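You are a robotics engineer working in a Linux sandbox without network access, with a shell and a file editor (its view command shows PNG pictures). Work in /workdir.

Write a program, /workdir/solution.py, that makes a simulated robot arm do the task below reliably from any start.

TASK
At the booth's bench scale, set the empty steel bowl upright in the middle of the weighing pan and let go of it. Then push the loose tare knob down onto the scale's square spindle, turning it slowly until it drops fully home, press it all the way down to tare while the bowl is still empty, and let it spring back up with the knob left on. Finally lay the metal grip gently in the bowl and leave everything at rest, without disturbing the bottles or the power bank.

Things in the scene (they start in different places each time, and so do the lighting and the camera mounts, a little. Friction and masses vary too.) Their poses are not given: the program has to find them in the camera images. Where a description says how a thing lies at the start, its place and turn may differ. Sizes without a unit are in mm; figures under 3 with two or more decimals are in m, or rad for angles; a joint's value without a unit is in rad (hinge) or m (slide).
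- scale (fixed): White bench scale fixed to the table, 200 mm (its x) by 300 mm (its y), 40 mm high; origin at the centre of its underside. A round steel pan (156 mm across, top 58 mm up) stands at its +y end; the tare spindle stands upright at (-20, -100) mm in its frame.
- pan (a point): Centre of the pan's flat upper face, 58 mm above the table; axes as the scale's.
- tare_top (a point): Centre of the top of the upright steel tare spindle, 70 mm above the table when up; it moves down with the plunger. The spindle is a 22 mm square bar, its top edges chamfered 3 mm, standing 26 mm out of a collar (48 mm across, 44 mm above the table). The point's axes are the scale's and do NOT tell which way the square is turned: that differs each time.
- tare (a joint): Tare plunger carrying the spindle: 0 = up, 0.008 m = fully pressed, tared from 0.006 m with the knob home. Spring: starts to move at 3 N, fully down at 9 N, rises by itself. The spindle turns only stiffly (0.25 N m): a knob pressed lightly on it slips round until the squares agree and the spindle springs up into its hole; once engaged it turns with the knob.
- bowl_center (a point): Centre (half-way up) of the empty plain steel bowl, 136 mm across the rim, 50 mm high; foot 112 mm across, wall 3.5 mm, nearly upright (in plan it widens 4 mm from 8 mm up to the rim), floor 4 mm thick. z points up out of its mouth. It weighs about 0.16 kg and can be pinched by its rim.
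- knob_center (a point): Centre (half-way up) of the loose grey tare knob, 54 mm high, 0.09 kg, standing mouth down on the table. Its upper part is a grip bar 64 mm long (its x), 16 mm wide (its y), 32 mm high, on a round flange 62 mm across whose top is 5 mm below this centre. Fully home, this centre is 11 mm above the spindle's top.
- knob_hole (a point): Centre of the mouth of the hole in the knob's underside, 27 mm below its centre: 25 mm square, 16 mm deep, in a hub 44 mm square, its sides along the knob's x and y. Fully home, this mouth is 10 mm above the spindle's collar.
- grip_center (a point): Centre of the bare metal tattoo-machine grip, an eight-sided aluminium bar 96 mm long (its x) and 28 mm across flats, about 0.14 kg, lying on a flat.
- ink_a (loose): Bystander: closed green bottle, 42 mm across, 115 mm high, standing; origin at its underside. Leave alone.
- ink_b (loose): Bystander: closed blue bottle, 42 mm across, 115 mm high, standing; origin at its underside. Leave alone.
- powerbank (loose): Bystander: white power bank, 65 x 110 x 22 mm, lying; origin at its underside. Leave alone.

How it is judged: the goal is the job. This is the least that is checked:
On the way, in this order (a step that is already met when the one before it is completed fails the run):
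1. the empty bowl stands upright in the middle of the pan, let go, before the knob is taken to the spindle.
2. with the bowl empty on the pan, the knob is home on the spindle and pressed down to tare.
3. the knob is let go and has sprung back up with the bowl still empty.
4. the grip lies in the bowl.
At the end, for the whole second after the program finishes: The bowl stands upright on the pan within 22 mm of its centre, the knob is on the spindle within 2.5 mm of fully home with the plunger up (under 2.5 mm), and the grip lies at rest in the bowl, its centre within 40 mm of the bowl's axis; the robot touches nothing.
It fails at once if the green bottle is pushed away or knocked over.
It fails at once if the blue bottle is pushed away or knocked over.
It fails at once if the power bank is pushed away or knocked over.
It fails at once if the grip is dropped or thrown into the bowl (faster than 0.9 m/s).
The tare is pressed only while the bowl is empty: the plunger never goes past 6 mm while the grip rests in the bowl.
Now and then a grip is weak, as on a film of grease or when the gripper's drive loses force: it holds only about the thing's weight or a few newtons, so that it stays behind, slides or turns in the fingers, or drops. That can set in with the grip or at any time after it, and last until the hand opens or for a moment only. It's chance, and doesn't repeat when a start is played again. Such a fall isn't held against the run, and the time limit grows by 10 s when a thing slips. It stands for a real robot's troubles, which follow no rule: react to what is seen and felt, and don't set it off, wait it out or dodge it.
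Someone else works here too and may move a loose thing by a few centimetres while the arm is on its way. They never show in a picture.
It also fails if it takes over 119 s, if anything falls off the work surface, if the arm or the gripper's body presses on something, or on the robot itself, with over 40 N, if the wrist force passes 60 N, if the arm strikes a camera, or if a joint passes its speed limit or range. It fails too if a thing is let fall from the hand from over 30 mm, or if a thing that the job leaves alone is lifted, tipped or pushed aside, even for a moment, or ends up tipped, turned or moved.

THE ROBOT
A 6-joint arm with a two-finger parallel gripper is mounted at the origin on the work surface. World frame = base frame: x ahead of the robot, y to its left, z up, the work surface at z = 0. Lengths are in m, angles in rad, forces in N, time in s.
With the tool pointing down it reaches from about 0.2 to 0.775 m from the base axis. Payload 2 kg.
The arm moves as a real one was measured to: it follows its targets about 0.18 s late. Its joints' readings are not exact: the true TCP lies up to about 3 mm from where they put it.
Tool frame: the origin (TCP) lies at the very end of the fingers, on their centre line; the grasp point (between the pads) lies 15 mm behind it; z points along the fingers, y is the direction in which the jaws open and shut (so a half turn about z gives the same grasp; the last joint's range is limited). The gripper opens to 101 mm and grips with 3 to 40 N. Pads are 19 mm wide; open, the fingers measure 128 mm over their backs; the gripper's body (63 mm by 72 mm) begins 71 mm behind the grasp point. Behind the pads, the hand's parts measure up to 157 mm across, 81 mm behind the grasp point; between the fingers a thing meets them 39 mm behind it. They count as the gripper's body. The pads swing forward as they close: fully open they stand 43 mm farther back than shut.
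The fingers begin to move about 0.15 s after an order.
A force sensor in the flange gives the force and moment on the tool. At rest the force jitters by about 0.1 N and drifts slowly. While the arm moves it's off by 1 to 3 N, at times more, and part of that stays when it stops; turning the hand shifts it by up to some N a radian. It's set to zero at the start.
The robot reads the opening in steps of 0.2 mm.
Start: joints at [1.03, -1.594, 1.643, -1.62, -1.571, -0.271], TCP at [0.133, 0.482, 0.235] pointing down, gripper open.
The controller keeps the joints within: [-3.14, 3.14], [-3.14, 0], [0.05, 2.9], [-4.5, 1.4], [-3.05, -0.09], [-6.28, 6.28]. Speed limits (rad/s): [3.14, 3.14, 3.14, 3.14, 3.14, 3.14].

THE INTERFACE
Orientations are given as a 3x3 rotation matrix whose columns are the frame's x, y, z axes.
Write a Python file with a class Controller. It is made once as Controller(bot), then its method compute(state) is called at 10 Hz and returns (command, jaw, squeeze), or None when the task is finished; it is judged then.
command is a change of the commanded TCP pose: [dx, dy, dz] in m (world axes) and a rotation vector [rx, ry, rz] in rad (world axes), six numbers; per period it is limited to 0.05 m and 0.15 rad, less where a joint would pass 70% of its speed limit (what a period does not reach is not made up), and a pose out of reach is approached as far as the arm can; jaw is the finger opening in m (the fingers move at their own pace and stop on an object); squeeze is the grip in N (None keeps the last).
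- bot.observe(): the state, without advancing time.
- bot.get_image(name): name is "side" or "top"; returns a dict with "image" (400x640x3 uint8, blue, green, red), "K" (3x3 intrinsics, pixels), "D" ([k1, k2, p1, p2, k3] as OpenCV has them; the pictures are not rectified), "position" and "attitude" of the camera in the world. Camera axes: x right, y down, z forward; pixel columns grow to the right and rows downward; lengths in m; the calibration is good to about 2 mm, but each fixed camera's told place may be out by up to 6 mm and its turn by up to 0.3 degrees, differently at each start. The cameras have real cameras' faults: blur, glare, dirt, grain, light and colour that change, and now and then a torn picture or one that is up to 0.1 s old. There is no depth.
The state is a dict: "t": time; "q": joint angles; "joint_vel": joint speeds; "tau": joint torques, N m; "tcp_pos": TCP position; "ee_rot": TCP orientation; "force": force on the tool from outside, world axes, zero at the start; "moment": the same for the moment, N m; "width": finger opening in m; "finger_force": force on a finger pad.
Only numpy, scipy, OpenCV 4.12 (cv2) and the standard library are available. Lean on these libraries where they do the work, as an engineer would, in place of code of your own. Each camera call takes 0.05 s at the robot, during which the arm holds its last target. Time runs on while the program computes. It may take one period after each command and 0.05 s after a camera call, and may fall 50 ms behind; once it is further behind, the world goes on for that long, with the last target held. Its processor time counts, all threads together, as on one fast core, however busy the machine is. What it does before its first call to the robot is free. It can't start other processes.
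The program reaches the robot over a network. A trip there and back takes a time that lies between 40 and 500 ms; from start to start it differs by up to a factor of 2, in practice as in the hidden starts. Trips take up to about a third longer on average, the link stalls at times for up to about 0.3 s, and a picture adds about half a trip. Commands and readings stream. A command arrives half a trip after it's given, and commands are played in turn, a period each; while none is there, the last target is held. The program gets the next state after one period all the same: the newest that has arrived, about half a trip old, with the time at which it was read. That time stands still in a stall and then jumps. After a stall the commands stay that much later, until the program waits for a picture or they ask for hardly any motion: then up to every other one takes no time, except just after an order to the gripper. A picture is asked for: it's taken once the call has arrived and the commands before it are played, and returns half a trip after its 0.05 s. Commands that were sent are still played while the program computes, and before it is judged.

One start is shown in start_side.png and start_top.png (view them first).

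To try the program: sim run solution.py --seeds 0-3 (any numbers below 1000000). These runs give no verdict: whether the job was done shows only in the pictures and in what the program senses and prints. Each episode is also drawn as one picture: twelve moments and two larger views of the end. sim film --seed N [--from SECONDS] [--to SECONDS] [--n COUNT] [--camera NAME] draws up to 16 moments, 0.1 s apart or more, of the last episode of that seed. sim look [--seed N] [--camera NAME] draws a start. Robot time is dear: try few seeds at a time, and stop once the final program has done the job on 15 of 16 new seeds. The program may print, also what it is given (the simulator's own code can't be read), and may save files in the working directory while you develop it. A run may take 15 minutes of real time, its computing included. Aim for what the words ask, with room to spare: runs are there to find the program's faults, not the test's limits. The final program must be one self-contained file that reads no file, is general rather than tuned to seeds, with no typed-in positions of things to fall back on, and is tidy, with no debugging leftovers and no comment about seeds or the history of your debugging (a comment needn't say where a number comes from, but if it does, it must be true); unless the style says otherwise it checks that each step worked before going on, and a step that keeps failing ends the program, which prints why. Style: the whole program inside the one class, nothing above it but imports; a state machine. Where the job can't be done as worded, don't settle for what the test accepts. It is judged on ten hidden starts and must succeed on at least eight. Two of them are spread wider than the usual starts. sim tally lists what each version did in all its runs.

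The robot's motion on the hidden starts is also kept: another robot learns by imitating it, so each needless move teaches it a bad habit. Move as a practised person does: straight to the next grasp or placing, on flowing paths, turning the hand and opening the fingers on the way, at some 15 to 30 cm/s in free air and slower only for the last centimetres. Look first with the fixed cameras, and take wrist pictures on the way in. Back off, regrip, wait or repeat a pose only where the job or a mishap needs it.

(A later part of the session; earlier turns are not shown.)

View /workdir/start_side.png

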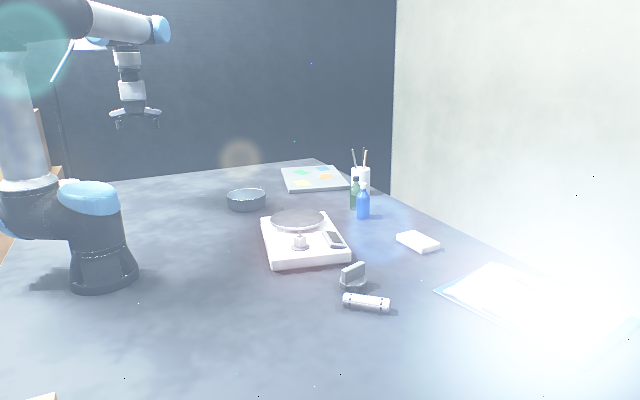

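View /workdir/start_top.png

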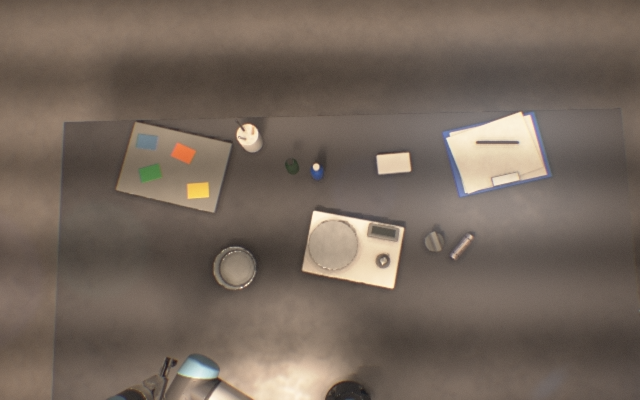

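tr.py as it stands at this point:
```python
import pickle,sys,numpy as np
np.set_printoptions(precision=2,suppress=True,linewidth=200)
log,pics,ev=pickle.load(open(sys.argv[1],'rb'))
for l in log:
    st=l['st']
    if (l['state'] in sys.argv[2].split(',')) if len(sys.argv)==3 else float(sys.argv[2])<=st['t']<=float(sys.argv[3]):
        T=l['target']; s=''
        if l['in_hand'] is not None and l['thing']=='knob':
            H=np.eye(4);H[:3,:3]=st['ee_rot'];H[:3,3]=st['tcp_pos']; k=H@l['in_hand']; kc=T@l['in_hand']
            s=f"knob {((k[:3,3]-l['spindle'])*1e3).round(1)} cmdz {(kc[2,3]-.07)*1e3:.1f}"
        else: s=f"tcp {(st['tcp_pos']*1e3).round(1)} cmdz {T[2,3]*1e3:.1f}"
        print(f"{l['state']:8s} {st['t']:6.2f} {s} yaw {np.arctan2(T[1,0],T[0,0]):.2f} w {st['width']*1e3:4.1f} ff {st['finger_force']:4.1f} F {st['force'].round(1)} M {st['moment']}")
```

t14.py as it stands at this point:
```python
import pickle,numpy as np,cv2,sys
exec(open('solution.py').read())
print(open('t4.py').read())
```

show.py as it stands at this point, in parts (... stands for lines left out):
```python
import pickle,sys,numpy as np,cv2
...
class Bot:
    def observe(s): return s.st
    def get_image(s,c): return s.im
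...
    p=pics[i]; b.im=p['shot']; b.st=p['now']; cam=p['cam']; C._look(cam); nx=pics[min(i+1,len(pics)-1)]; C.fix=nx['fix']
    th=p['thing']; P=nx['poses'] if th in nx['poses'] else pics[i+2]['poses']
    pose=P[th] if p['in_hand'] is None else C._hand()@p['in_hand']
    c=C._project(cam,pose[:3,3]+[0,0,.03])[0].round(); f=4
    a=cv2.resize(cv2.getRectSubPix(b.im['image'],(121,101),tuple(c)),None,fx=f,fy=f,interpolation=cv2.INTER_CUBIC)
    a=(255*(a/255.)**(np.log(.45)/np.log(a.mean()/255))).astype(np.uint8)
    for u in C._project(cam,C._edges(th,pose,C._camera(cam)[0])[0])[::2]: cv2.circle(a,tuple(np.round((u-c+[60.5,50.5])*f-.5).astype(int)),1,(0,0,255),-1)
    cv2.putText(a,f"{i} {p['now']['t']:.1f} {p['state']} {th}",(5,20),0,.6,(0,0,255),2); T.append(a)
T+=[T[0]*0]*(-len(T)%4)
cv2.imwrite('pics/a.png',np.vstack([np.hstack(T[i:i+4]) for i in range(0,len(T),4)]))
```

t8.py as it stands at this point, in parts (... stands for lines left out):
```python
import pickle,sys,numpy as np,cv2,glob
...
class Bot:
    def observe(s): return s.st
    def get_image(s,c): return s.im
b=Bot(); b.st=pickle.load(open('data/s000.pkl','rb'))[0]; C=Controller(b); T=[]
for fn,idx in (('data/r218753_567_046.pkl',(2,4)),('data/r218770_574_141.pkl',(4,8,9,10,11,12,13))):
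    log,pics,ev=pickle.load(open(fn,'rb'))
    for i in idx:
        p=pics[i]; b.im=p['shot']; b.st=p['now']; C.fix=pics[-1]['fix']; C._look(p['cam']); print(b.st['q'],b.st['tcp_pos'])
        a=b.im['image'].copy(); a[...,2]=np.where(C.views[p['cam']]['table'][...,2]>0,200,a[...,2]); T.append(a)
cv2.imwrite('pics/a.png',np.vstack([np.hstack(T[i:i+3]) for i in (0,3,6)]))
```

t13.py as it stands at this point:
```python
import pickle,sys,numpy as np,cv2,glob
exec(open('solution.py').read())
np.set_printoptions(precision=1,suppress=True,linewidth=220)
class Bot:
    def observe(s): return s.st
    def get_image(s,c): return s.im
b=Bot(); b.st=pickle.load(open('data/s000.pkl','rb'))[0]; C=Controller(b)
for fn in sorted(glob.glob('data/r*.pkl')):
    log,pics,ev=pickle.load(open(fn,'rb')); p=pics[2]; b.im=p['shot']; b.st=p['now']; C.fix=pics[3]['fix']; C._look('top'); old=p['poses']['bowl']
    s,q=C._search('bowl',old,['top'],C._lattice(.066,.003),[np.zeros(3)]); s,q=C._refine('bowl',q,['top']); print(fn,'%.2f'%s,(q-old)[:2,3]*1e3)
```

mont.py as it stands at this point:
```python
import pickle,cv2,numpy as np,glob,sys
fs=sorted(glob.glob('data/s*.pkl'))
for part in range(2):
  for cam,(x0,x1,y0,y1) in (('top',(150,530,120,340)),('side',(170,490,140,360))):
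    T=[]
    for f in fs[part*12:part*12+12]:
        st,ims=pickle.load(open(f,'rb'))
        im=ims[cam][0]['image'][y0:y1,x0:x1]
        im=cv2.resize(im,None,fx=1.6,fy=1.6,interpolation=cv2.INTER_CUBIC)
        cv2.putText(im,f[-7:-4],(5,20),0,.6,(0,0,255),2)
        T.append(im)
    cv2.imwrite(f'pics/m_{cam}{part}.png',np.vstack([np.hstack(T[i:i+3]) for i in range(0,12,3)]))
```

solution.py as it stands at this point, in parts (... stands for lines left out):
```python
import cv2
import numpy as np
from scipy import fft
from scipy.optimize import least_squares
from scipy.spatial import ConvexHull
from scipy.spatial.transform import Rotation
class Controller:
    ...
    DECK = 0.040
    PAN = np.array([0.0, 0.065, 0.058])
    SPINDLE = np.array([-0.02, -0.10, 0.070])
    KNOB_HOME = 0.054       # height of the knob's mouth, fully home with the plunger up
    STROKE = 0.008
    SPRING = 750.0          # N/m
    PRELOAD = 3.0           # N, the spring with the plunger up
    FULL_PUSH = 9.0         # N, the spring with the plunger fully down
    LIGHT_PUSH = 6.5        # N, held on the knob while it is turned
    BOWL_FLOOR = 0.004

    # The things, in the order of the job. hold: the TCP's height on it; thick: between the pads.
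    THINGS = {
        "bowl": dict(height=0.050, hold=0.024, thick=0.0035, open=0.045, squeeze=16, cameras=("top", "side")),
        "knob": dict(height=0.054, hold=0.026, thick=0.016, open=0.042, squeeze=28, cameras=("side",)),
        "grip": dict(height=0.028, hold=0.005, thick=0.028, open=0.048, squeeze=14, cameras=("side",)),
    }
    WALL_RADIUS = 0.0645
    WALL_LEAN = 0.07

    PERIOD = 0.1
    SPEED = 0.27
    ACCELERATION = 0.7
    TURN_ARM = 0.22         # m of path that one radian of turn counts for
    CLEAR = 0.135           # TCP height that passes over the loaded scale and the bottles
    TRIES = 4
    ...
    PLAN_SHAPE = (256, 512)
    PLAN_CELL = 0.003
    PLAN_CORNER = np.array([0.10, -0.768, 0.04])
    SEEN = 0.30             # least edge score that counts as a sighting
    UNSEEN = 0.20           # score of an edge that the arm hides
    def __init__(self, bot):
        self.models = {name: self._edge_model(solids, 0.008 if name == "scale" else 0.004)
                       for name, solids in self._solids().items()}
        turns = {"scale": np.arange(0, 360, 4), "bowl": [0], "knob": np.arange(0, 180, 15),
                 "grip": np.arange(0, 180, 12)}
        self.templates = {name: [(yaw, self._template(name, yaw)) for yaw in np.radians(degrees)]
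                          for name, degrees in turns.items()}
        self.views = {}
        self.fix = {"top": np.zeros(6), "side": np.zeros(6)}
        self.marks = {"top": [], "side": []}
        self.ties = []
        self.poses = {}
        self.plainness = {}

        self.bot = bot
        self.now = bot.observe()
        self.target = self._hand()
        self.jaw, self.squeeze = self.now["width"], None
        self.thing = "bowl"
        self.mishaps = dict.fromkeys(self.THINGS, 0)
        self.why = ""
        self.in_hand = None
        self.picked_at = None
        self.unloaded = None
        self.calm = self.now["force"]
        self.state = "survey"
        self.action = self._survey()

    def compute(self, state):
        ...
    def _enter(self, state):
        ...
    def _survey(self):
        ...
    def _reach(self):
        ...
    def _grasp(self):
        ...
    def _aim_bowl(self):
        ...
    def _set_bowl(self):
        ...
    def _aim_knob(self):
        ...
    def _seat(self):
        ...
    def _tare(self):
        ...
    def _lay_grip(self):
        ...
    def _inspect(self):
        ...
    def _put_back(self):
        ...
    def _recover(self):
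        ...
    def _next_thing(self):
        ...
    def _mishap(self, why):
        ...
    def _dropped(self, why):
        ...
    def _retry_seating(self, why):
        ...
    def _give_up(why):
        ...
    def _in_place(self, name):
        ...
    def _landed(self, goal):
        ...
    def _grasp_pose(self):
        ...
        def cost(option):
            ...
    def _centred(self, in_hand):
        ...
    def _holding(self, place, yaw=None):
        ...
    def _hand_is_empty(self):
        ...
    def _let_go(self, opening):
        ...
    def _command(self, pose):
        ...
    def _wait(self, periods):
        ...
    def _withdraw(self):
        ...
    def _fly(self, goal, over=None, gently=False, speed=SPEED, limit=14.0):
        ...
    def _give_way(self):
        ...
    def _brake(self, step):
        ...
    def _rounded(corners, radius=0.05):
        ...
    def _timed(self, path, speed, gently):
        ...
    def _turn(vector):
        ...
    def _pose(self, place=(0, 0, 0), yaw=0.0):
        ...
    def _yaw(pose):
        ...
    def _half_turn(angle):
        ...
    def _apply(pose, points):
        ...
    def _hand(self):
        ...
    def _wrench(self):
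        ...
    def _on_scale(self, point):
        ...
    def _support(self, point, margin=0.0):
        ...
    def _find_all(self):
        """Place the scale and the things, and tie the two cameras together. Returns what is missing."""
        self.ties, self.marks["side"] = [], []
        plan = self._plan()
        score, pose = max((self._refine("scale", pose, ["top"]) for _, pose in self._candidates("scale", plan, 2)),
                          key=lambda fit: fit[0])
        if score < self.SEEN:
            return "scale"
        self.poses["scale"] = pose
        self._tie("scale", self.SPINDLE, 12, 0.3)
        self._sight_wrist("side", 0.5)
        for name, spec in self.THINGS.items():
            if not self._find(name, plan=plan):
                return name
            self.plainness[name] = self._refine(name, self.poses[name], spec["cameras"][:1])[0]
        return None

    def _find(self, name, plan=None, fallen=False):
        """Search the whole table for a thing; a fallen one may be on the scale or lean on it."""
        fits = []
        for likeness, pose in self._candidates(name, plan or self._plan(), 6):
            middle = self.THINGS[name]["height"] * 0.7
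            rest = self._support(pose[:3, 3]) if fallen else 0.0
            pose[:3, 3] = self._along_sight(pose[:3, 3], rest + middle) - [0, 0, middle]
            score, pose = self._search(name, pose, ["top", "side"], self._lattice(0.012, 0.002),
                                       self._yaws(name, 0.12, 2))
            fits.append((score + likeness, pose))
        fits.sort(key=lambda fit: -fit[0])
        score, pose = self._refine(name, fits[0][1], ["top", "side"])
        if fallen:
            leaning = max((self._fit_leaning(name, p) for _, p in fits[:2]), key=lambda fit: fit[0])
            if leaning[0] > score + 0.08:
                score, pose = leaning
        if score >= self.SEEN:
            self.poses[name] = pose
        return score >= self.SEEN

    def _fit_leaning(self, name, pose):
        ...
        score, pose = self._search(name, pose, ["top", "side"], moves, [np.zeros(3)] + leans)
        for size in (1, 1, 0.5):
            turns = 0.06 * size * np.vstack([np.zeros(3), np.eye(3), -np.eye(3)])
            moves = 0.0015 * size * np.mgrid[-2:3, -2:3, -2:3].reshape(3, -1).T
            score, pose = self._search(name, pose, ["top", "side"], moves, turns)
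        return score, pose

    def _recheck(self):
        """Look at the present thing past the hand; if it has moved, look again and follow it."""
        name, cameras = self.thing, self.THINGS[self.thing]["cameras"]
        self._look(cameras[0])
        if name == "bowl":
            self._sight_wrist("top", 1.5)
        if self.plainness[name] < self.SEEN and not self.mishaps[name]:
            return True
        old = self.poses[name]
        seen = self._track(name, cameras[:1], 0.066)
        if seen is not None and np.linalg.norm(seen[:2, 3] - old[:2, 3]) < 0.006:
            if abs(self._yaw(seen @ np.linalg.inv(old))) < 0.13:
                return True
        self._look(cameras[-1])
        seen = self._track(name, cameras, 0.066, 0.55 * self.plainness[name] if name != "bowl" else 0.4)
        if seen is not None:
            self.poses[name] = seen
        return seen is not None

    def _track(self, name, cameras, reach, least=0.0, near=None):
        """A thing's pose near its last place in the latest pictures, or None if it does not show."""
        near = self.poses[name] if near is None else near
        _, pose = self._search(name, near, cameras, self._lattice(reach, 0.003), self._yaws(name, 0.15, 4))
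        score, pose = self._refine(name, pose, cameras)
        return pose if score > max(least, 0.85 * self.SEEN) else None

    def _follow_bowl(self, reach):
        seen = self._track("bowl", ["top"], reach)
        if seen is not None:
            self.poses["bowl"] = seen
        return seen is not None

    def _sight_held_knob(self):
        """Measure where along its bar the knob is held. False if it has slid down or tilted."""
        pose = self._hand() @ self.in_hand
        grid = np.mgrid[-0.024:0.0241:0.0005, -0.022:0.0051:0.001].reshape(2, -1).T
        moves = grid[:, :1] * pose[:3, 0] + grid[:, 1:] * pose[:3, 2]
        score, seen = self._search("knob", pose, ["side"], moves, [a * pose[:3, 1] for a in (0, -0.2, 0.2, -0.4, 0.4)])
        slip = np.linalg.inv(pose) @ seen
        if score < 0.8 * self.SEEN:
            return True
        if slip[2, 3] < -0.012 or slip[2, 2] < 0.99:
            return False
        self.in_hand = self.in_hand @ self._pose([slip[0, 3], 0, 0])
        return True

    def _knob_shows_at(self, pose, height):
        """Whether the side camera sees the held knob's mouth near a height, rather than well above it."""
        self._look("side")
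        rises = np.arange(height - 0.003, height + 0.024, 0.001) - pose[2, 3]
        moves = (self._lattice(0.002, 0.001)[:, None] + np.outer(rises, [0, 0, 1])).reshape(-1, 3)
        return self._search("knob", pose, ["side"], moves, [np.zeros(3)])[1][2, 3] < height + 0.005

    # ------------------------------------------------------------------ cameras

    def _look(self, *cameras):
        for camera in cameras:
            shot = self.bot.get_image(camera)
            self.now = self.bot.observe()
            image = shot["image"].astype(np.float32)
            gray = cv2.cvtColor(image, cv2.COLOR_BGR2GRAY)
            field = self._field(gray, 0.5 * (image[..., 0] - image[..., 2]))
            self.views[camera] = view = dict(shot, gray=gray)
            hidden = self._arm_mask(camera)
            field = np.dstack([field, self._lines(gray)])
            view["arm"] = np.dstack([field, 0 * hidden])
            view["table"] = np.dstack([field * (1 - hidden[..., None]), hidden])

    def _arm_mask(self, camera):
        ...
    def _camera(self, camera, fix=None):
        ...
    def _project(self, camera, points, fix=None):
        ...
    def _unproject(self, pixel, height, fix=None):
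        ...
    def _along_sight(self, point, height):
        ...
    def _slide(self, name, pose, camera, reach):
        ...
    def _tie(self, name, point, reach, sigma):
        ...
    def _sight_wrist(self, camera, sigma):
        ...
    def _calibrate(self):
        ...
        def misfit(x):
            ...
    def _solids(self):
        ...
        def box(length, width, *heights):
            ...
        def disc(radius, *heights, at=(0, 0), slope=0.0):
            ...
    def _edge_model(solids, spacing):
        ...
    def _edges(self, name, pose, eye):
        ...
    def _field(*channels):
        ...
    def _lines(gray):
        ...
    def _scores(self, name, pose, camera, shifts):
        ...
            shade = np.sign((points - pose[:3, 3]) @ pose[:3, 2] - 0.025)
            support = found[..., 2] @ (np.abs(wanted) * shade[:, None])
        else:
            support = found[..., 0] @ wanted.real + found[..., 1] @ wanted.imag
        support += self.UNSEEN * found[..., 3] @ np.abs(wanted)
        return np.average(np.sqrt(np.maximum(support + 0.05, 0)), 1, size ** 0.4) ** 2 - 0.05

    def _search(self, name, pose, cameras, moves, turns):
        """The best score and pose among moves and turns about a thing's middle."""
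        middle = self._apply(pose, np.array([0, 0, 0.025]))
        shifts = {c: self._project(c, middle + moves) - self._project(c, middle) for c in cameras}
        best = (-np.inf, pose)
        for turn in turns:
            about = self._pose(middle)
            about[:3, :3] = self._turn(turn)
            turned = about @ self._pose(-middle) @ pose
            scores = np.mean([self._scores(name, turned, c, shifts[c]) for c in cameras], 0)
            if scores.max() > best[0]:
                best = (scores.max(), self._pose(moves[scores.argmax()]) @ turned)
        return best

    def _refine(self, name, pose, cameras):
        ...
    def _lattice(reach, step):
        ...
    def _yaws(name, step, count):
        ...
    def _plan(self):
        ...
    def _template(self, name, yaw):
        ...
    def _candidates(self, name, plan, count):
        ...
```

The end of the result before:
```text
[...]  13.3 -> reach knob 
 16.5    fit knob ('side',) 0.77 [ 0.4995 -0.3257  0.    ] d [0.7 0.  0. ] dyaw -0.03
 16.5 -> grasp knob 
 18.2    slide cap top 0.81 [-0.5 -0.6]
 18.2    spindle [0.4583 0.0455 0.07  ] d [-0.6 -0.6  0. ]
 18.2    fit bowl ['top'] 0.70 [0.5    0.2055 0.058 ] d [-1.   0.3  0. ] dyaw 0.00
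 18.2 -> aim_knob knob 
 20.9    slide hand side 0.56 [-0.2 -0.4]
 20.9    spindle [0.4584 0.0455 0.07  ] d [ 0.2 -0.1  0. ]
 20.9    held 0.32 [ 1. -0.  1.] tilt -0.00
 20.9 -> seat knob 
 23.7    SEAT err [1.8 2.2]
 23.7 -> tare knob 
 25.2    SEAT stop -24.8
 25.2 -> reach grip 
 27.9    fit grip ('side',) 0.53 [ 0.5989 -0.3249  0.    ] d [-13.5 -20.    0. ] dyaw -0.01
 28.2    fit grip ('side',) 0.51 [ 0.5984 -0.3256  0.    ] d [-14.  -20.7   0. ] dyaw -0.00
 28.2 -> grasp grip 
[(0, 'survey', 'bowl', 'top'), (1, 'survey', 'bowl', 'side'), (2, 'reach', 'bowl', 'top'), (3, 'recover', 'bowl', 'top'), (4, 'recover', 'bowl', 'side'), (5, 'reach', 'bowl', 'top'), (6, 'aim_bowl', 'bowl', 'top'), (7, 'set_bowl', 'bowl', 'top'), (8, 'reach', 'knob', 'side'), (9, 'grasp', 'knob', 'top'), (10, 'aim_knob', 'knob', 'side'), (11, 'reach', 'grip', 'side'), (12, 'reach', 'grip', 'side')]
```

```bash
cd /workdir && python3 tr.py data/r219730_491_139.pkl 3.5 7.0; python3 - <<'E'
import pickle,numpy as np,cv2
exec(open('solution.py').read())
log,pics,ev=pickle.load(open('data/r219730_491_139.pkl','rb'))
class Bot:
    def observe(s): return s.st
    def get_image(s,c): return s.im
b=Bot(); b.st=pics[0]['now']; C=Controller(b); T=[]
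pose=pics[11]['poses']['grip']; C.fix=pics[11]['fix']
for i in (1,8,10,11,0,9,7,6):
    p=pics[i]; b.im=p['shot']; b.st=p['now']; cam=p['cam']; C._look(cam)
    c=C._project(cam,pose[:3,3]+[0,0,.02])[0].round(); f=6
    a=cv2.resize(cv2.getRectSubPix(b.im['image'],(81,71),tuple(c)),None,fx=f,fy=f,interpolation=cv2.INTER_CUBIC)
    for u in C._project(cam,C._edges('grip',pose,C._camera(cam)[0])[0])[::3]: cv2.circle(a,tuple(np.round((u-c+[40.5,35.5])*f-.5).astype(int)),1,(0,0,255),-1)
    cv2.putText(a,f"{i} {p['now']['t']:.1f}",(5,20),0,.6,(0,0,255),2); T.append(a)
cv2.imwrite('pics/a.png',np.vstack([np.hstack(T[i:i+4]) for i in range(0,len(T),4)]))
print(C._camera('side'),C._camera('top'),pics[1]['shot']['K'],pics[0]['shot']['K'])
E
```

View /workdir/pics/a.png

```text
grasp      3.61 tcp [334.2 434.3  55.1] cmdz 27.8 yaw 1.30 w 45.1 ff  0.0 F [-0.7 -0.  -0.1] M [0.03 0.13 0.  ]
grasp      3.69 tcp [334.6 434.   48.4] cmdz 25.4 yaw 1.30 w 45.1 ff  0.0 F [-0.3 -0.5  0.2] M [0.02 0.12 0.  ]
grasp      3.80 tcp [334.7 433.8  40.8] cmdz 24.0 yaw 1.30 w 45.1 ff  0.0 F [ 0.2 -0.5 -0.5] M [0.01 0.11 0.  ]
grasp      3.88 tcp [334.8 433.8  36.4] cmdz 24.0 yaw 1.30 w 45.1 ff  0.0 F [-0.3  0.3  0.1] M [ 0.04  0.12 -0.  ]
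grasp      4.01 tcp [334.8 433.7  30.4] cmdz 24.0 yaw 1.30 w 45.1 ff  0.0 F [ 0.   0.2 -0. ] M [ 0.05  0.1  -0.  ]
grasp      4.09 tcp [334.8 433.7  27.7] cmdz 24.0 yaw 1.30 w 45.1 ff  0.0 F [-0.4  0.3 -0.1] M [ 0.05  0.11 -0.  ]
grasp      4.21 tcp [334.8 433.7  25.3] cmdz 24.0 yaw 1.30 w 45.1 ff  0.0 F [-0.5 -0.5 -0.2] M [0.02 0.13 0.  ]
grasp      4.30 tcp [334.8 433.7  24.5] cmdz 24.0 yaw 1.30 w 39.0 ff  0.0 F [-0.7 -0.4  0.2] M [0.04 0.13 0.02]
grasp      4.38 tcp [334.8 433.7  24.2] cmdz 24.0 yaw 1.30 w 29.4 ff  0.0 F [-0.2 -0.5  0.5] M [ 0.05  0.12 -0.02]
grasp      4.50 tcp [334.8 433.7  24.1] cmdz 24.0 yaw 1.30 w 13.6 ff  0.0 F [-0.3 -0.2  0.2] M [ 0.03  0.12 -0.01]
aim_bowl   4.60 tcp [335.1 434.   24.3] cmdz 27.2 yaw 1.30 w  3.3 ff 13.3 F [0.2 1.4 3.5] M [ 0.13 -0.33  0.15]
aim_bowl   4.70 tcp [335.2 433.8  24.3] cmdz 36.4 yaw 1.30 w  3.1 ff 14.9 F [0.3 0.5 3. ] M [-0.14 -0.31  0.05]
aim_bowl   4.80 tcp [335.1 433.8  24.3] cmdz 51.9 yaw 1.30 w  3.1 ff 12.2 F [-0.2  0.3  1.8] M [-0.03 -0.26  0.01]
aim_bowl   4.90 tcp [335.  433.7  24.4] cmdz 73.6 yaw 1.30 w  3.3 ff  8.6 F [0.1 0.1 1. ] M [-0.   -0.18  0.02]
aim_bowl   5.00 tcp [334.8 433.6  26.4] cmdz 93.5 yaw 1.30 w  3.3 ff  7.4 F [-0.2  0.2 -0.2] M [ 0.04  0.15 -0.  ]
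aim_bowl   5.10 tcp [334.7 433.6  32.7] cmdz 105.9 yaw 1.30 w  3.1 ff  7.4 F [-0.5  1.  -1. ] M [ 0.05  0.18 -0.01]
aim_bowl   5.18 tcp [334.8 433.6  42.1] cmdz 111.7 yaw 1.30 w  3.0 ff  7.4 F [ 0.1 -0.7 -2.1] M [ 0.05  0.2  -0.  ]
aim_bowl   5.30 tcp [335.5 433.   61.8] cmdz 111.9 yaw 1.30 w  0.0 ff  0.0 F [-1.  -0.6 -1. ] M [ 0.08  0.17 -0.01]
aim_bowl   5.39 tcp [337.4 429.6  79. ] cmdz 112.0 yaw 1.30 w -0.0 ff  0.0 F [ 0.3  0.3 -0. ] M [0.12 0.13 0.  ]
aim_bowl   5.50 tcp [342.2 420.1  95.8] cmdz 112.1 yaw 1.30 w -0.0 ff  0.0 F [-1.2  1.1  0.7] M [0.16 0.2  0.03]
put_back   5.60 tcp [349.1 405.8 105.4] cmdz 112.1 yaw 1.30 w -0.0 ff  0.0 F [-0.4  0.2 -0.5] M [0.03 0.12 0.01]
put_back   5.70 tcp [356.5 390.5 109.7] cmdz 112.1 yaw 1.30 w -0.0 ff  0.0 F [ 0.5 -0.5 -0.5] M [-0.02  0.09 -0.  ]
put_back   5.79 tcp [361.6 379.4 111.2] cmdz 112.1 yaw 1.30 w -0.0 ff  0.0 F [-0.5 -0.2  0.3] M [-0.06  0.08 -0.  ]
put_back   5.90 tcp [365.3 371.6 111.9] cmdz 112.1 yaw 1.30 w -0.0 ff  0.0 F [ 0.  -0.2  0.6] M [-0.04  0.07 -0.01]
recover    5.99 tcp [366.5 368.7 112. ] cmdz 112.1 yaw 1.30 w -0.0 ff  0.0 F [-0.2 -0.4  0.3] M [ 0.    0.11 -0.  ]
recover    6.11 tcp [367.1 367.5 112.1] cmdz 112.1 yaw 1.30 w -0.0 ff  0.0 F [-0.3  0.1  0.4] M [ 0.03  0.13 -0.01]
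recover    6.20 tcp [367.2 367.2 112.1] cmdz 112.1 yaw 1.30 w -0.0 ff  0.0 F [-0.3  0.3  0.3] M [0.03 0.11 0.01]
reach      6.31 tcp [367.2 367.1 112.1] cmdz 115.5 yaw 1.30 w -0.0 ff  0.0 F [-0.4  0.4  0.2] M [ 0.03  0.11 -0.01]
(array([ 0.0870942 , -1.05691797,  0.49484779]), array([[ 0.90344622, -0.1704045 ,  0.39337925],
       [-0.42782312, -0.29966665,  0.85274104],
       [-0.02742827, -0.93870241, -0.34363568]])) (array([0.37415822, 0.01371407, 1.65269905]), array([[ 0.0273149 , -0.98974055,  0.14024098],
       [-0.99959229, -0.02587683,  0.01206788],
       [-0.00831508, -0.14051344, -0.99004385]])) [[434.235   0.    321.485]
 [  0.    434.235 201.515]
 [  0.      0.      1.   ]] [[502.88888889   0.         334.5       ]
 [  0.         502.88888889 212.05555556]
 [  0.           0.           1.        ]]
```

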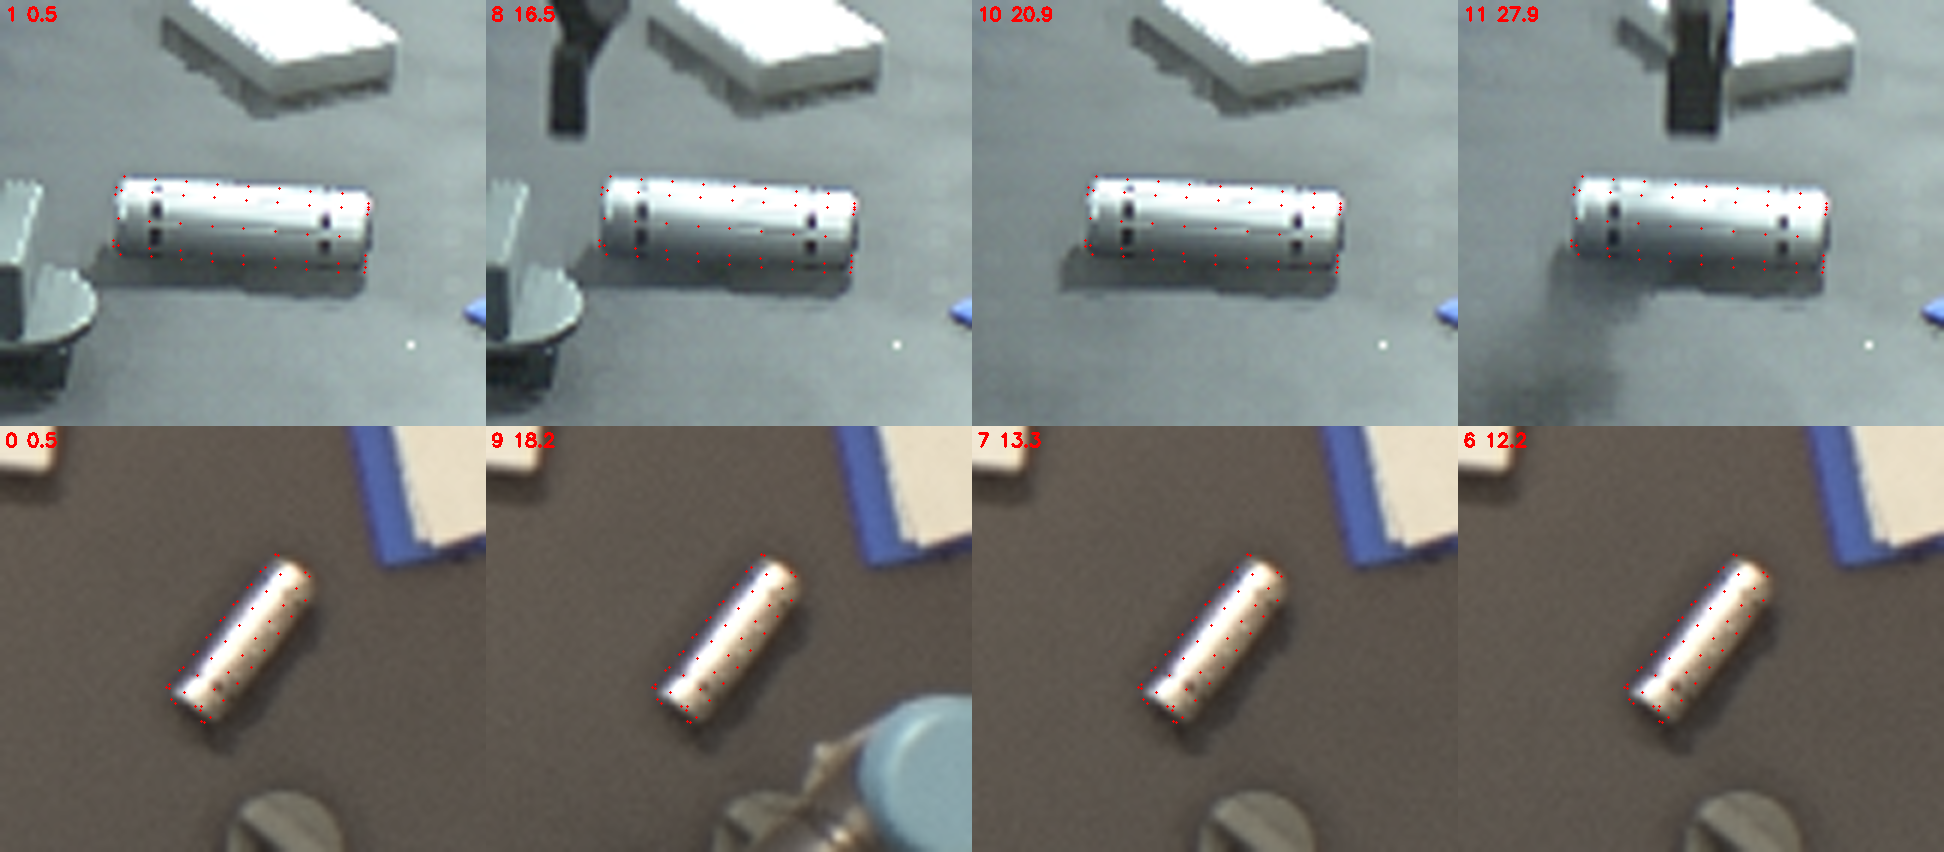

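```bash
cd /workdir && python3 - <<'E'
import pickle,glob,numpy as np
np.set_printoptions(precision=1,suppress=True,linewidth=220)
for f in sorted(glob.glob('data/r*.pkl')):
    log,pics,ev=pickle.load(open(f,'rb'))
    print(f)
    for i in range(1,len(log)):
        if log[i-1]['state']=='grasp' and log[i]['state']!='grasp':
            L=log[i-1:i+22:2]
            print('  ',log[i]['thing'],'%.1f'%log[i]['st']['t'],'ff',np.array([l['st']['finger_force'] for l in L]),'w',np.array([l['st']['width']*1e3 for l in L]))
E
```

```text
data/r218753_567_046.pkl
data/r218770_574_141.pkl
   bowl 4.9 ff [ 0.  13.3 13.3 12.8 13.3 13.2 13.2 13.2 13.3 13.3 13.2 13.2] w [45.1  4.2  4.2  4.   4.   4.   4.   4.   4.   4.   4.   4. ]
   knob 16.4 ff [ 0.  26.6 26.6 25.9 25.9 25.9 25.9 25.9 25.9 25.9 25.9 25.9] w [41.9 15.3 15.3 15.3 15.3 15.3 15.3 15.3 15.3 15.3 15.3 15.3]
   grip 28.6 ff [ 0.  12.1 12.1 12.3 12.3 12.3 12.3 12.3 12.3 12.3 12.3 12.3] w [48.  28.2 28.2 28.2 28.2 28.2 28.2 28.2 28.2 28.2 28.2 28.2]
data/r219019_605_031.pkl
   bowl 5.0 ff [ 0.  13.7 13.2 13.6 13.6 13.7 13.6 13.6 13.6 13.6 13.6 13.6] w [45.1  3.3  3.1  3.   3.   3.   3.   3.   3.   3.   3.   3. ]
   knob 12.5 ff [ 0.  26.3 25.7 25.7 25.7 25.7 25.7 25.7 25.7 25.7 25.7 25.7] w [41.9 15.3 15.3 15.3 15.3 15.3 15.3 15.3 15.3 15.3 15.3 15.3]
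   grip 25.1 ff [ 0.  13.1 12.7 12.7 12.7 12.7 12.8 12.8 12.7 12.7 12.7 12.7] w [48.  27.5 27.5 27.5 27.5 27.5 27.5 27.5 27.5 27.5 27.5 27.5]
data/r219025_498_128.pkl
   bowl 4.7 ff [ 0.  14.5 14.5 13.9 14.  14.  14.  14.  14.  14.  14.  14. ] w [45.1  3.1  3.1  3.   3.   3.   3.   3.   3.   3.   3.   3. ]
data/r219025_515_093.pkl
   bowl 4.8 ff [ 0.  15.9 14.8 13.5 13.5 13.5 13.5 13.5 13.5 13.5 13.5 13.5] w [45.1  3.1  3.1  3.   3.   3.   3.   3.   3.   3.   3.   3. ]
   bowl 11.2 ff [ 0.  13.9 13.5 13.9 14.  14.  13.9 14.1  0.   0.   0.   0. ] w [45.1  3.3  3.1  3.   3.   3.   3.   3.  38.6 41.9 41.9 41.9]
   knob 17.8 ff [ 0.  25.9 25.4 25.4 25.4 25.4 25.4 25.4 25.4 25.4 25.4 25.4] w [41.9 15.3 15.3 15.3 15.3 15.3 15.3 15.3 15.3 15.3 15.3 15.3]
   grip 28.5 ff [ 0.  13.7 12.9 12.9 12.9 13.  13.  13.  13.  13.  13.  13. ] w [48.  27.5 27.5 27.5 27.5 27.5 27.5 27.5 27.5 27.5 27.5 27.5]
data/r219048_576_082.pkl
   bowl 5.1 ff [ 0.  14.5 14.5 13.6 13.9 14.  14.  13.9 13.9 13.9 13.9 13.9] w [45.1  3.1  3.1  3.   3.   3.   3.   3.   3.   3.   3.   3. ]
   bowl 13.1 ff [ 0. 12. 12. 12.  0.  0.  0.  0.  0.  0.  0.  0.] w [45.1  6.3  6.3  6.3 28.2 45.1 45.1 45.1 45.1 45.1 45.1 45.1]
   bowl 17.9 ff [ 0.  17.6 10.2 10.1  0.   0.   0.   0.   0.   0.   0.   0. ] w [45.1  3.   3.1  3.1 23.  44.9 45.1 45.1 45.1 45.1 45.1 45.1]
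   bowl 22.2 ff [ 0.  14.  14.  13.6 14.  14.  13.9 13.9  0.   0.   0.   0. ] w [45.1  3.3  3.3  3.   3.   3.   3.   3.  39.7 41.9 41.9 41.9]
   knob 29.0 ff [ 0.  26.7 26.7 26.2 26.2 26.2 26.2 26.2 26.2 26.2 26.2 26.2] w [41.9 15.3 15.3 15.3 15.3 15.3 15.3 15.3 15.3 15.3 15.3 15.3]
   grip 42.7 ff [ 0.  13.5 13.5 13.  13.  13.  13.  13.  13.  13.  13.  13. ] w [48.  27.5 27.5 27.5 27.5 27.5 27.5 27.5 27.5 27.5 27.5 27.5]
data/r219351_568_044.pkl
   bowl 5.4 ff [ 0.  24.2 17.1 14.1 14.2 14.3 14.3 14.3 14.3 14.3 14.3 14.3] w [18.8  3.5  3.5  3.5  3.5  3.5  3.5  3.5  3.5  3.5  3.5  3.5]
   knob 13.8 ff [ 0.  26.4 25.9 25.9 25.9 25.9 25.9 25.9 25.9 25.9 25.9 25.9] w [41.9 15.3 15.3 15.3 15.3 15.3 15.3 15.3 15.3 15.3 15.3 15.3]
   grip 25.8 ff [ 0.  13.2 12.7 12.8 12.8 12.8 12.8 12.8 12.8 12.8 12.8 12.8] w [48.  27.5 27.5 27.5 27.5 27.5 27.5 27.5 27.5 27.5 27.5 27.5]
data/r219356_498_126.pkl
   bowl 5.3 ff [ 0.  14.4 14.4 13.7 13.9 14.  14.  14.  14.  14.  14.  14. ] w [11.5  3.1  3.1  3.   3.   3.   3.   3.   3.   3.   3.   3. ]
   knob 12.9 ff [ 0.  25.5 25.4 24.8 24.8 24.8 24.8 24.8 24.8 24.8 24.8 24.8] w [41.9 15.3 15.3 15.3 15.3 15.3 15.3 15.3 15.3 15.3 15.3 15.3]
   grip 27.1 ff [ 0.  13.3 13.1 12.8 12.8 12.8 12.8 12.8 12.8 12.8 12.8 12.8] w [48.  27.5 27.5 27.5 27.5 27.5 27.5 27.5 27.5 27.5 27.5 27.5]
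data/r219357_575_081.pkl
   bowl 5.6 ff [ 1.  14.4 14.4 13.7 13.9 14.  14.  14.  14.  13.9 14.  14. ] w [9.4 3.1 3.1 3.  3.  3.  3.  3.  3.  3.  3.  3. ]
   knob 14.1 ff [ 0.  26.7 26.7 26.2 26.2 26.2 26.2 26.2 26.2 26.2 26.2 26.2] w [41.9 15.3 15.3 15.3 15.3 15.3 15.3 15.3 15.3 15.3 15.3 15.3]
   grip 31.1 ff [ 0.  13.6 13.6 13.1 13.1 13.1 13.1 13.1 13.1 13.1 13.1 13.1] w [48.  27.5 27.5 27.5 27.5 27.5 27.5 27.5 27.5 27.5 27.5 27.5]
data/r219403_614_113.pkl
   bowl 4.9 ff [ 0.  14.9 14.8 13.7 13.9 14.  14.  14.  14.  14.  14.  14. ] w [10.3  3.1  3.1  3.   3.   3.   3.   3.   3.   3.   3.   3. ]
   knob 13.4 ff [ 0.  25.5 17.3 17.  17.  17.  17.  17.  17.  17.  17.  17. ] w [41.9 15.3 15.5 15.5 15.5 15.5 15.5 15.5 15.5 15.5 15.5 15.5]
   knob 39.5 ff [ 0.  25.7 25.7 25.2 25.2 25.2 25.2 25.2 25.2 25.2 25.2 25.2] w [41.9 15.3 15.3 15.3 15.3 15.3 15.3 15.3 15.3 15.3 15.3 15.3]
   grip 51.5 ff [ 0.  13.4 13.4 13.  13.  13.  13.  13.  13.9 13.9 13.9 13.9] w [48.  27.7 27.7 27.7 27.7 27.7 27.7 27.7 27.3 27.3 27.3 27.3]
data/r219611_627_104.pkl
   bowl 5.6 ff [ 0.  14.6 14.6 13.7 13.9 14.  14.  14.  14.  14.  14.  14. ] w [11.5  3.1  3.1  3.   3.   3.   3.   3.   3.   3.   3.   3. ]
   knob 14.4 ff [ 0.  26.7 26.7 26.1 26.1 26.1 26.2 26.1 26.1 26.1 26.1 26.1] w [41.9 15.3 15.3 15.3 15.3 15.3 15.3 15.3 15.3 15.3 15.3 15.3]
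   grip 28.1 ff [ 0.  13.9 13.8 13.4 13.4 13.4 13.4 13.4 13.4 13.4 13.4 13.4] w [48.  27.5 27.5 27.5 27.5 27.5 27.5 27.5 27.5 27.5 27.5 27.5]
data/r219614_638_111.pkl
   bowl 5.4 ff [ 0.  12.9 12.8 13.1 13.1 13.  13.1 13.1 13.1 13.1 13.1 13.1] w [13.6  5.2  5.   5.   5.   5.   5.   5.   5.   5.   5.   5. ]
   knob 13.8 ff [ 0.  26.3 25.7 25.7 25.7 25.7 25.7 25.7 25.7 25.7 25.7 25.7] w [41.9 15.3 15.3 15.3 15.3 15.3 15.3 15.3 15.3 15.3 15.3 15.3]
   grip 28.6 ff [ 0.  13.4 12.9 12.9 12.9 12.9 12.9 12.9 12.9 12.9 12.9 12.9] w [48.  27.5 27.5 27.5 27.5 27.5 27.5 27.5 27.5 27.5 27.5 27.5]
data/r219616_601_071.pkl
   bowl 5.1 ff [ 0.  15.2 15.2 15.2 13.9 13.9 14.  14.  14.  14.  14.  14. ] w [31.5  3.1  3.1  3.1  3.   3.   3.   3.   3.   3.   3.   3. ]
   knob 13.9 ff [ 0.  26.7 26.7 26.2 26.2 26.2 26.2 26.2 26.2 26.2 26.2 26.2] w [41.9 15.3 15.3 15.3 15.3 15.3 15.3 15.3 15.3 15.3 15.3 15.3]
   grip 27.8 ff [ 0.  13.4 13.4 12.9 12.9 12.9 12.9 12.9 12.9 12.9 12.9 12.9] w [48.  27.5 27.5 27.5 27.5 27.5 27.5 27.5 27.5 27.5 27.5 27.5]
data/r219730_491_139.pkl
   bowl 4.6 ff [ 0.  14.9  8.6  7.4  0.   0.   0.   0.   0.   0.   0.   0. ] w [13.6  3.1  3.3  3.1  0.  -0.  -0.  -0.  -0.  -0.  45.1 45.1]
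   bowl 10.0 ff [ 0.  14.1 13.6 14.  14.  14.1 14.  14.  14.  14.  14.  14. ] w [16.7  3.1  3.1  3.   3.   3.   3.   3.   3.   3.   3.   3. ]
   knob 17.9 ff [ 0.  26.5 26.  26.  26.  26.  26.  26.  26.  26.  26.  26. ] w [41.9 15.3 15.3 15.3 15.3 15.3 15.3 15.3 15.3 15.3 15.3 15.3]
```

```bash
cd /workdir && cp solution.py v4.py && python3 - <<'E'
s=open('solution.py').read()
old=s[s.index("    def _recheck(self):"):s.index("    def _follow_bowl(self, reach):")]
new='''    def _recheck(self):
        """Look at the present thing past the hand; if it has moved, look again and follow it."""
        name, old = self.thing, self.poses[self.thing]
        for again in (False, True):
            if name == "bowl":
                self._look("side" if again else "top")
                seen = self._track(name, ["top", "side"][:1 + again], 0.066, 0.4)
            else:
                self._look("side")
                seen = self._recognise(name)
            if seen is not None and np.linalg.norm(seen[:2, 3] - old[:2, 3]) < 0.006:
                if abs(self._yaw(seen @ np.linalg.inv(old))) < 0.15:
                    return True
        if seen is not None:
            self.poses[name] = seen
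        return seen is not None

    def _learn(self, name):
        """Remember a thing's looks from the side: points on and beside its edges, and their shades."""
        pose, (eye, attitude) = self.poses[name], self._camera("side")
        cloud = (self._edges(name, pose, eye)[0][:, None] + self._lattice(0.002, 0.002) @ attitude.T).reshape(-1, 3)
        cloud = cloud[np.unique(self._project("side", cloud).round(), axis=0, return_index=True)[1]]
        self.looks[name] = self._apply(np.linalg.inv(pose), cloud), self._shades(cloud, "side", np.zeros((1, 2)))[0]

    def _shades(self, points, camera, shifts):
        pixels = (self._project(camera, points) + shifts[:, None]).astype(np.float32)
        shades = cv2.remap(self.views[camera]["lines"], pixels, None, cv2.INTER_LINEAR)
        return shades / (np.linalg.norm(shades, axis=1, keepdims=True) + 1e-6)

    def _likeness(self, name, pose, camera, shifts):
        """How well a thing's remembered looks correlate with the picture at each shift."""
        cloud, shades = self.looks[name]
        return self._shades(self._apply(pose, cloud), camera, shifts) @ shades

    def _recognise(self, name):
        """A thing's pose near its last place, by its looks from the side; None if in doubt."""
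        pose = self.poses[name]
        for reach, step, turn, count in ((0.066, 0.003, 0.15, 4), (0.008, 0.001, 0.03, 4)):
            score, pose = self._search(name, pose, ["side"], self._lattice(reach, step),
                                       self._yaws(name, turn, count), self._likeness)
        self.dbg = score, pose
        return pose if score > 0.55 else None

    def _track(self, name, cameras, reach, least=0.0, near=None):
        """A thing's pose near its last place in the latest pictures, or None if it does not show."""
        near = self.poses[name] if near is None else near
        _, pose = self._search(name, near, cameras, self._lattice(reach, 0.003), self._yaws(name, 0.15, 4))
        score, pose = self._refine(name, pose, cameras)
        return pose if score > max(least, 0.85 * self.SEEN) else None

'''
s=s.replace(old,new)
s=s.replace("def _search(self, name, pose, cameras, moves, turns):","def _search(self, name, pose, cameras, moves, turns, judge=None):")
s=s.replace("np.mean([self._scores(name, turned, c, shifts[c]) for c in cameras], 0)","np.mean([(judge or self._scores)(name, turned, c, shifts[c]) for c in cameras], 0)")
s=s.replace("self.plainness = {}","self.looks = {}")
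s=s.replace("""        for name, spec in self.THINGS.items():
            if not self._find(name, plan=plan):
                return name
            self.plainness[name] = self._refine(name, self.poses[name], spec["cameras"][:1])[0]
        return None""","""        return next((name for name in self.THINGS if not self._find(name, plan=plan)), None)""")
s=s.replace("""            self.poses[name] = pose
        return score >= self.SEEN""","""            self.poses[name] = pose
            self._learn(name)
        return score >= self.SEEN""")
s=s.replace("""            self.views[camera] = view = dict(shot, gray=gray)""","""            self.views[camera] = view = dict(shot, gray=gray, lines=self._lines(gray))""")
s=s.replace("np.dstack([field, self._lines(gray)])",'np.dstack([field, view["lines"]])')
s=s.replace(', cameras=("top", "side"))',')').replace(', cameras=("side",))',')')
open('solution.py','w').write(s)
E
cat > t14.py <<'E'
import pickle,glob,time,numpy as np,cv2
cv2.setNumThreads(1)
exec(open('solution.py').read())
np.set_printoptions(precision=1,suppress=True,linewidth=200)
class Bot:
    def observe(s): return s.st
    def get_image(s,c): return s.im[c]
b=Bot(); b.st=pickle.load(open('data/s000.pkl','rb'))[0]; C=Controller(b)
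for f in sorted(glob.glob('data/r*.pkl')):
    log,pics,ev=pickle.load(open(f,'rb'))
    if len(pics)<5: continue
    b.st=pics[0]['now']; b.im={'top':pics[0]['shot'],'side':pics[1]['shot']}
    C.fix={"top": np.zeros(6), "side": np.zeros(6)}; C.marks={'top':[],'side':[]}; C.poses={}
    C._look('top','side'); C._find_all()
    for p in pics:
        if p['state']=='reach' and p['thing']!='bowl':
            b.st=p['now']; b.im={'side':p['shot']}; C._look('side'); n=p['thing']
            t=time.process_time(); C._recognise(n); sc,pose=C.dbg; t=time.process_time()-t
            old=C.poses[n]; mv=C._lattice(0.066,0.003); mv=mv[np.linalg.norm(mv,axis=1)>0.014]
            s2=C._search(n,old,['side'],mv,C._yaws(n,.15,4),C._likeness)[0]
            print(f[-11:-4],n,'%.1f'%p['now']['t'],'%.2f second %.2f'%(sc,s2),(pose-old)[:2,3]*1e3,'%.2f'%C._yaw(pose@np.linalg.inv(old)),len(C.looks[n][1]),'%.2f s'%t)
E
OMP_NUM_THREADS=1 python3 t14.py
```

```text
574_141 knob 15.1 0.94 second 0.33 [0. 0.] 0.00 628 0.29 s
574_141 grip 27.4 0.98 second 0.70 [0. 0.] -0.00 598 0.27 s
605_031 knob 11.1 0.98 second 0.32 [0. 0.] -0.00 727 0.31 s
605_031 grip 23.8 0.95 second 0.57 [0. 0.] 0.00 444 0.17 s
515_093 knob 16.4 1.00 second 0.34 [0. 0.] 0.00 555 0.22 s
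515_093 grip 27.2 0.98 second 0.67 [0. 0.] 0.00 612 0.24 s
576_082 knob 27.6 0.98 second 0.40 [0. 0.] -0.00 487 0.26 s
576_082 grip 41.4 0.97 second 0.60 [0. 0.] -0.00 679 0.37 s
568_044 knob 12.5 0.98 second 0.43 [0. 0.] -0.00 616 0.25 s
568_044 grip 24.7 0.92 second 0.49 [0. 0.] -0.00 473 0.20 s
498_126 knob 11.6 0.85 second 0.30 [0. 0.] -0.00 457 0.23 s
498_126 grip 25.9 0.92 second 0.61 [0. 0.] 0.00 651 0.33 s
575_081 knob 12.8 0.98 second 0.41 [0. 0.] -0.00 487 0.20 s
575_081 grip 29.9 0.97 second 0.60 [0. 0.] -0.00 679 0.29 s
614_113 knob 12.1 0.96 second 0.28 [0. 0.] -0.00 520 0.22 s
614_113 knob 38.2 0.87 second 0.30 [0. 4.] -0.03 520 0.23 s
614_113 grip 50.4 0.77 second 0.51 [-1. -1.] 0.03 571 0.22 s
627_104 knob 13.1 0.99 second 0.42 [0. 0.] -0.00 637 0.33 s
627_104 grip 26.9 0.99 second 0.54 [0. 0.] 0.00 466 0.23 s
638_111 knob 12.6 0.90 second 0.29 [0. 0.] 0.00 790 0.33 s
638_111 grip 27.4 0.88 second 0.58 [0. 0.] -0.00 691 0.32 s
601_071 knob 12.6 0.93 second 0.47 [0. 0.] -0.00 536 0.29 s
601_071 grip 26.5 0.96 second 0.57 [0. 0.] -0.00 720 0.40 s
491_139 knob 16.5 0.99 second 0.35 [0. 0.] 0.00 523 0.26 s
491_139 grip 27.9 0.98 second 0.68 [0. 0.] -0.00 572 0.28 s
491_139 grip 28.2 0.98 second 0.65 [0. 0.] -0.00 572 0.25 s
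```

```bash
cd /workdir && cat > t15.py <<'E'
import pickle,glob,time,numpy as np,cv2
cv2.setNumThreads(1)
exec(open('solution.py').read())
np.set_printoptions(precision=1,suppress=True,linewidth=200)
class Bot:
    def observe(s): return s.st
    def get_image(s,c): return s.ims[c][0]
b=Bot(); Cs=[]
for fn in sorted(glob.glob('data/s*.pkl')):
    b.st,b.ims=pickle.load(open(fn,'rb')); C=Controller(b); C.templates=Cs[0].templates if Cs else C.templates
    C._look('top','side'); C._find_all(); Cs.append(C)
for n in('knob','grip'):
  for i,A in enumerate(Cs):
    for j,B in enumerate(Cs):
        if i>=j: continue
        a,t=A.poses[n],B.poses[n]; dy=A._half_turn(A._yaw(t)-A._yaw(a)); d=np.linalg.norm(a[:2,3]-t[:2,3])
        if d<0.07 and abs(dy)<0.55:
            keep=B.looks[n]; B.looks[n]=A.looks[n]; B.poses[n]=A._pose(t[:3,3]+[.02,-.02,0],A._yaw(a))
            B._recognise(n); sc,p=B.dbg; B.looks[n]=keep; B.poses[n]=t
            e=(np.linalg.inv(t)@p)[:2,3]*1e3
            print(n,i,j,'d %.0f dyaw %.2f score %.2f'%(d*1e3,dy,sc),e,'%.2f'%A._half_turn(A._yaw(p)-A._yaw(t)))
E
OMP_NUM_THREADS=1 python3 t15.py
```

```text
knob 1 11 d 48 dyaw -0.53 score 0.69 [ 0.5 -0.8] 0.08
knob 1 17 d 46 dyaw -0.53 score 0.64 [ 0.5 -0.8] 0.08
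knob 2 8 d 56 dyaw -0.21 score 0.60 [0.2 1.4] 0.03
knob 2 16 d 28 dyaw 0.46 score 0.56 [ 2.  -0.1] -0.07
knob 3 6 d 47 dyaw -0.00 score 0.60 [1.1 2.6] 0.00
knob 4 12 d 17 dyaw -0.25 score 0.61 [-0.8  3.5] 0.04
knob 4 22 d 31 dyaw 0.12 score 0.88 [0.1 2.2] -0.03
knob 5 7 d 48 dyaw 0.50 score 0.61 [ 0.9 -0.4] 0.01
knob 6 8 d 29 dyaw -0.25 score 0.49 [-1.8 -2.6] -0.08
knob 6 16 d 51 dyaw 0.43 score 0.35 [ 1. -0.] 0.14
knob 9 11 d 60 dyaw 0.25 score 0.84 [-0.8 -0.5] -0.04
knob 9 17 d 16 dyaw 0.25 score 0.79 [0. 0.] -0.07
knob 10 21 d 57 dyaw 0.01 score 0.49 [ 2.8 -0.3] -0.07
knob 12 14 d 49 dyaw -0.43 score 0.64 [ 0.9 -0.3] 0.01
knob 12 15 d 61 dyaw -0.34 score 0.58 [ 0.9 -0.4] 0.04
knob 12 22 d 22 dyaw 0.37 score 0.59 [-0.1 -2.2] -0.04
knob 14 15 d 12 dyaw 0.08 score 0.69 [ 0.9 -0.4] 0.01
knob 15 16 d 68 dyaw -0.38 score 0.68 [-0. -1.] -0.01
knob 19 23 d 34 dyaw -0.29 score 0.70 [-3.6 -4. ] 0.08
grip 0 6 d 40 dyaw 0.16 score 0.66 [ 2.5 -3.3] -0.04
grip 0 15 d 52 dyaw -0.22 score 0.74 [  4.  -10.7] -0.05
grip 3 7 d 68 dyaw -0.06 score 0.82 [ 2.1 -2.1] 0.03
grip 3 8 d 62 dyaw 0.05 score 0.78 [ 1.9 -2.4] 0.01
grip 4 21 d 64 dyaw 0.52 score 0.44 [-2.5 -3.3] -0.07
grip 7 15 d 30 dyaw -0.49 score 0.57 [ 2.6 -5. ] -0.02
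grip 7 18 d 28 dyaw -0.11 score 0.70 [ 0.9 -2. ] -0.01
grip 7 20 d 13 dyaw -0.49 score 0.77 [-0.4  2.2] -0.02
grip 8 23 d 19 dyaw 0.17 score 0.72 [-1.8 -1. ] -0.08
grip 9 12 d 54 dyaw 0.29 score 0.62 [ 2.4 -4.8] 0.04
grip 9 14 d 38 dyaw 0.29 score 0.49 [ 0.4 -5. ] 0.01
grip 9 17 d 24 dyaw -0.16 score 0.73 [ 0.5 -0.9] 0.01
grip 9 21 d 54 dyaw -0.30 score 0.39 [-3.6 -6.7] 0.06
grip 10 15 d 59 dyaw 0.07 score 0.56 [ 1.1 -6.6] -0.01
grip 10 18 d 40 dyaw 0.45 score 0.69 [ 1.2 -4.9] -0.00
grip 10 19 d 63 dyaw -0.01 score 0.75 [-1.3  3.4] -0.05
grip 10 20 d 29 dyaw 0.07 score 0.85 [-0.7  1.3] -0.01
grip 12 14 d 29 dyaw 0.00 score 0.60 [0. 0.] -0.03
grip 12 15 d 68 dyaw 0.38 score 0.53 [ 2.  -3.8] -0.05
grip 12 17 d 36 dyaw -0.46 score 0.50 [-1.2  3.9] -0.11
grip 12 20 d 64 dyaw 0.38 score 0.60 [-0.1  3.2] -0.08
grip 14 15 d 45 dyaw 0.38 score 0.60 [ 2.6 -5. ] -0.02
grip 14 17 d 35 dyaw -0.46 score 0.39 [-0.5  0.9] -0.05
grip 14 20 d 52 dyaw 0.38 score 0.51 [-0.1  3.2] -0.02
grip 15 18 d 57 dyaw 0.38 score 0.49 [-44.8  76.4] 0.22
grip 15 20 d 29 dyaw 0.00 score 0.51 [ 24.1 -50.4] 0.00
grip 15 22 d 29 dyaw -0.55 score 0.66 [0. 0.] -0.02
grip 18 20 d 38 dyaw -0.38 score 0.63 [-2.   3.8] 0.02
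grip 20 22 d 51 dyaw -0.55 score 0.54 [ 2.4 -5.6] -0.08
```

```bash
cd /workdir && python3 - <<'E'
s=open('solution.py').read()
old=s[s.index("    def _recognise(self, name):"):s.index("    def _track(self, name")]
new='''    def _recognise(self, name):
        """A thing's pose near its last place, by its looks from the side; None if in doubt."""
        for reach, turns, least in ((0.006, 1, 0.8), (0.072, 5, 0.6)):
            pose = self.poses[name]
            for moves, yaws in ((self._lattice(reach, 0.003), self._yaws(name, 0.15, turns)),
                                (self._lattice(0.006, 0.001), self._yaws(name, 0.03, 3))):
                score, pose = self._search(name, pose, ["side"], moves, yaws, self._likeness)
            if score > least:
                return pose
        return None

'''
s=s.replace(old,new)
old=s[s.index("    def _recheck(self):"):s.index("    def _learn(self, name):")]
new='''    def _recheck(self):
        """Look at the present thing past the hand; if it has moved, look again and follow it."""
        name = self.thing
        for cameras in (["top"], ["top", "side"]) if name == "bowl" else (["side"], ["side"]):
            self._look(cameras[-1])
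            if cameras == ["top"]:
                self._sight_wrist("top", 1.5)
            old = self.poses[name]
            seen = self._track(name, cameras, 0.066, 0.4) if name == "bowl" else self._recognise(name)
            if seen is not None and np.linalg.norm(seen[:2, 3] - old[:2, 3]) < 0.005:
                if abs(self._yaw(seen @ np.linalg.inv(old))) < 0.13:
                    return True
        if seen is not None:
            self.poses[name] = seen
        return seen is not None

'''
s=s.replace(old,new)
open('solution.py','w').write(s)
E
cat t12.py
```

```text
import pickle,sys,numpy as np,cv2,glob
exec(open('solution.py').read())
np.set_printoptions(precision=1,suppress=True,linewidth=220)
class Bot:
    def observe(s): return s.st
    def get_image(s,c): return s.im
b=Bot(); b.st=pickle.load(open('data/s000.pkl','rb'))[0]; C=Controller(b)
for fn in sorted(glob.glob('data/r*.pkl')):
    log,pics,ev=pickle.load(open(fn,'rb'))
    seat=[l for l in log if l['state']=='seat' and l['in_hand'] is not None]
    if not seat: continue
    L=seat[-8:]; tcp=np.mean([l['st']['tcp_pos'] for l in L],0); C.now=L[-1]['st']; kn=C._hand()@L[-1]['in_hand']; kn[:3,3]+=tcp-C.now['tcp_pos']
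    C.fix={"top": np.zeros(6), "side": np.zeros(6)}; b.im=pics[0]['shot']; b.st=pics[0]['now']; C._look('top')
    P=C._refine('scale',C._candidates('scale',C._plan(),1)[0][1],['top'])[1]; sp=C._apply(P,C.SPINDLE)
    out=f"{fn[-11:-4]} truth-raw knob {(kn[:2,3]-sp[:2])*1e3} tcp {(tcp-sp)[:2]*1e3} est {(L[-1]['spindle']-sp)[:2]*1e3} caps:"
    for p in pics[2:]:
        if p['cam']=='top' and p['state'] in('grasp','set_bowl','inspect'):
            b.im=p['shot']; b.st=p['now']; C._look('top'); pose=C._hand()@C._pose(yaw=-b.st['q'][5]); s,sh=C._slide('cap',pose,'top',10)
            pt=C._apply(pose,np.array([0,0,-.37])); q=C._unproject(C._project('top',pt)[0]+sh,pt[2]); out+=f" [y={pt[1]:.2f}]{(pt-q)[:2]*1e3}"
    print(out)
```

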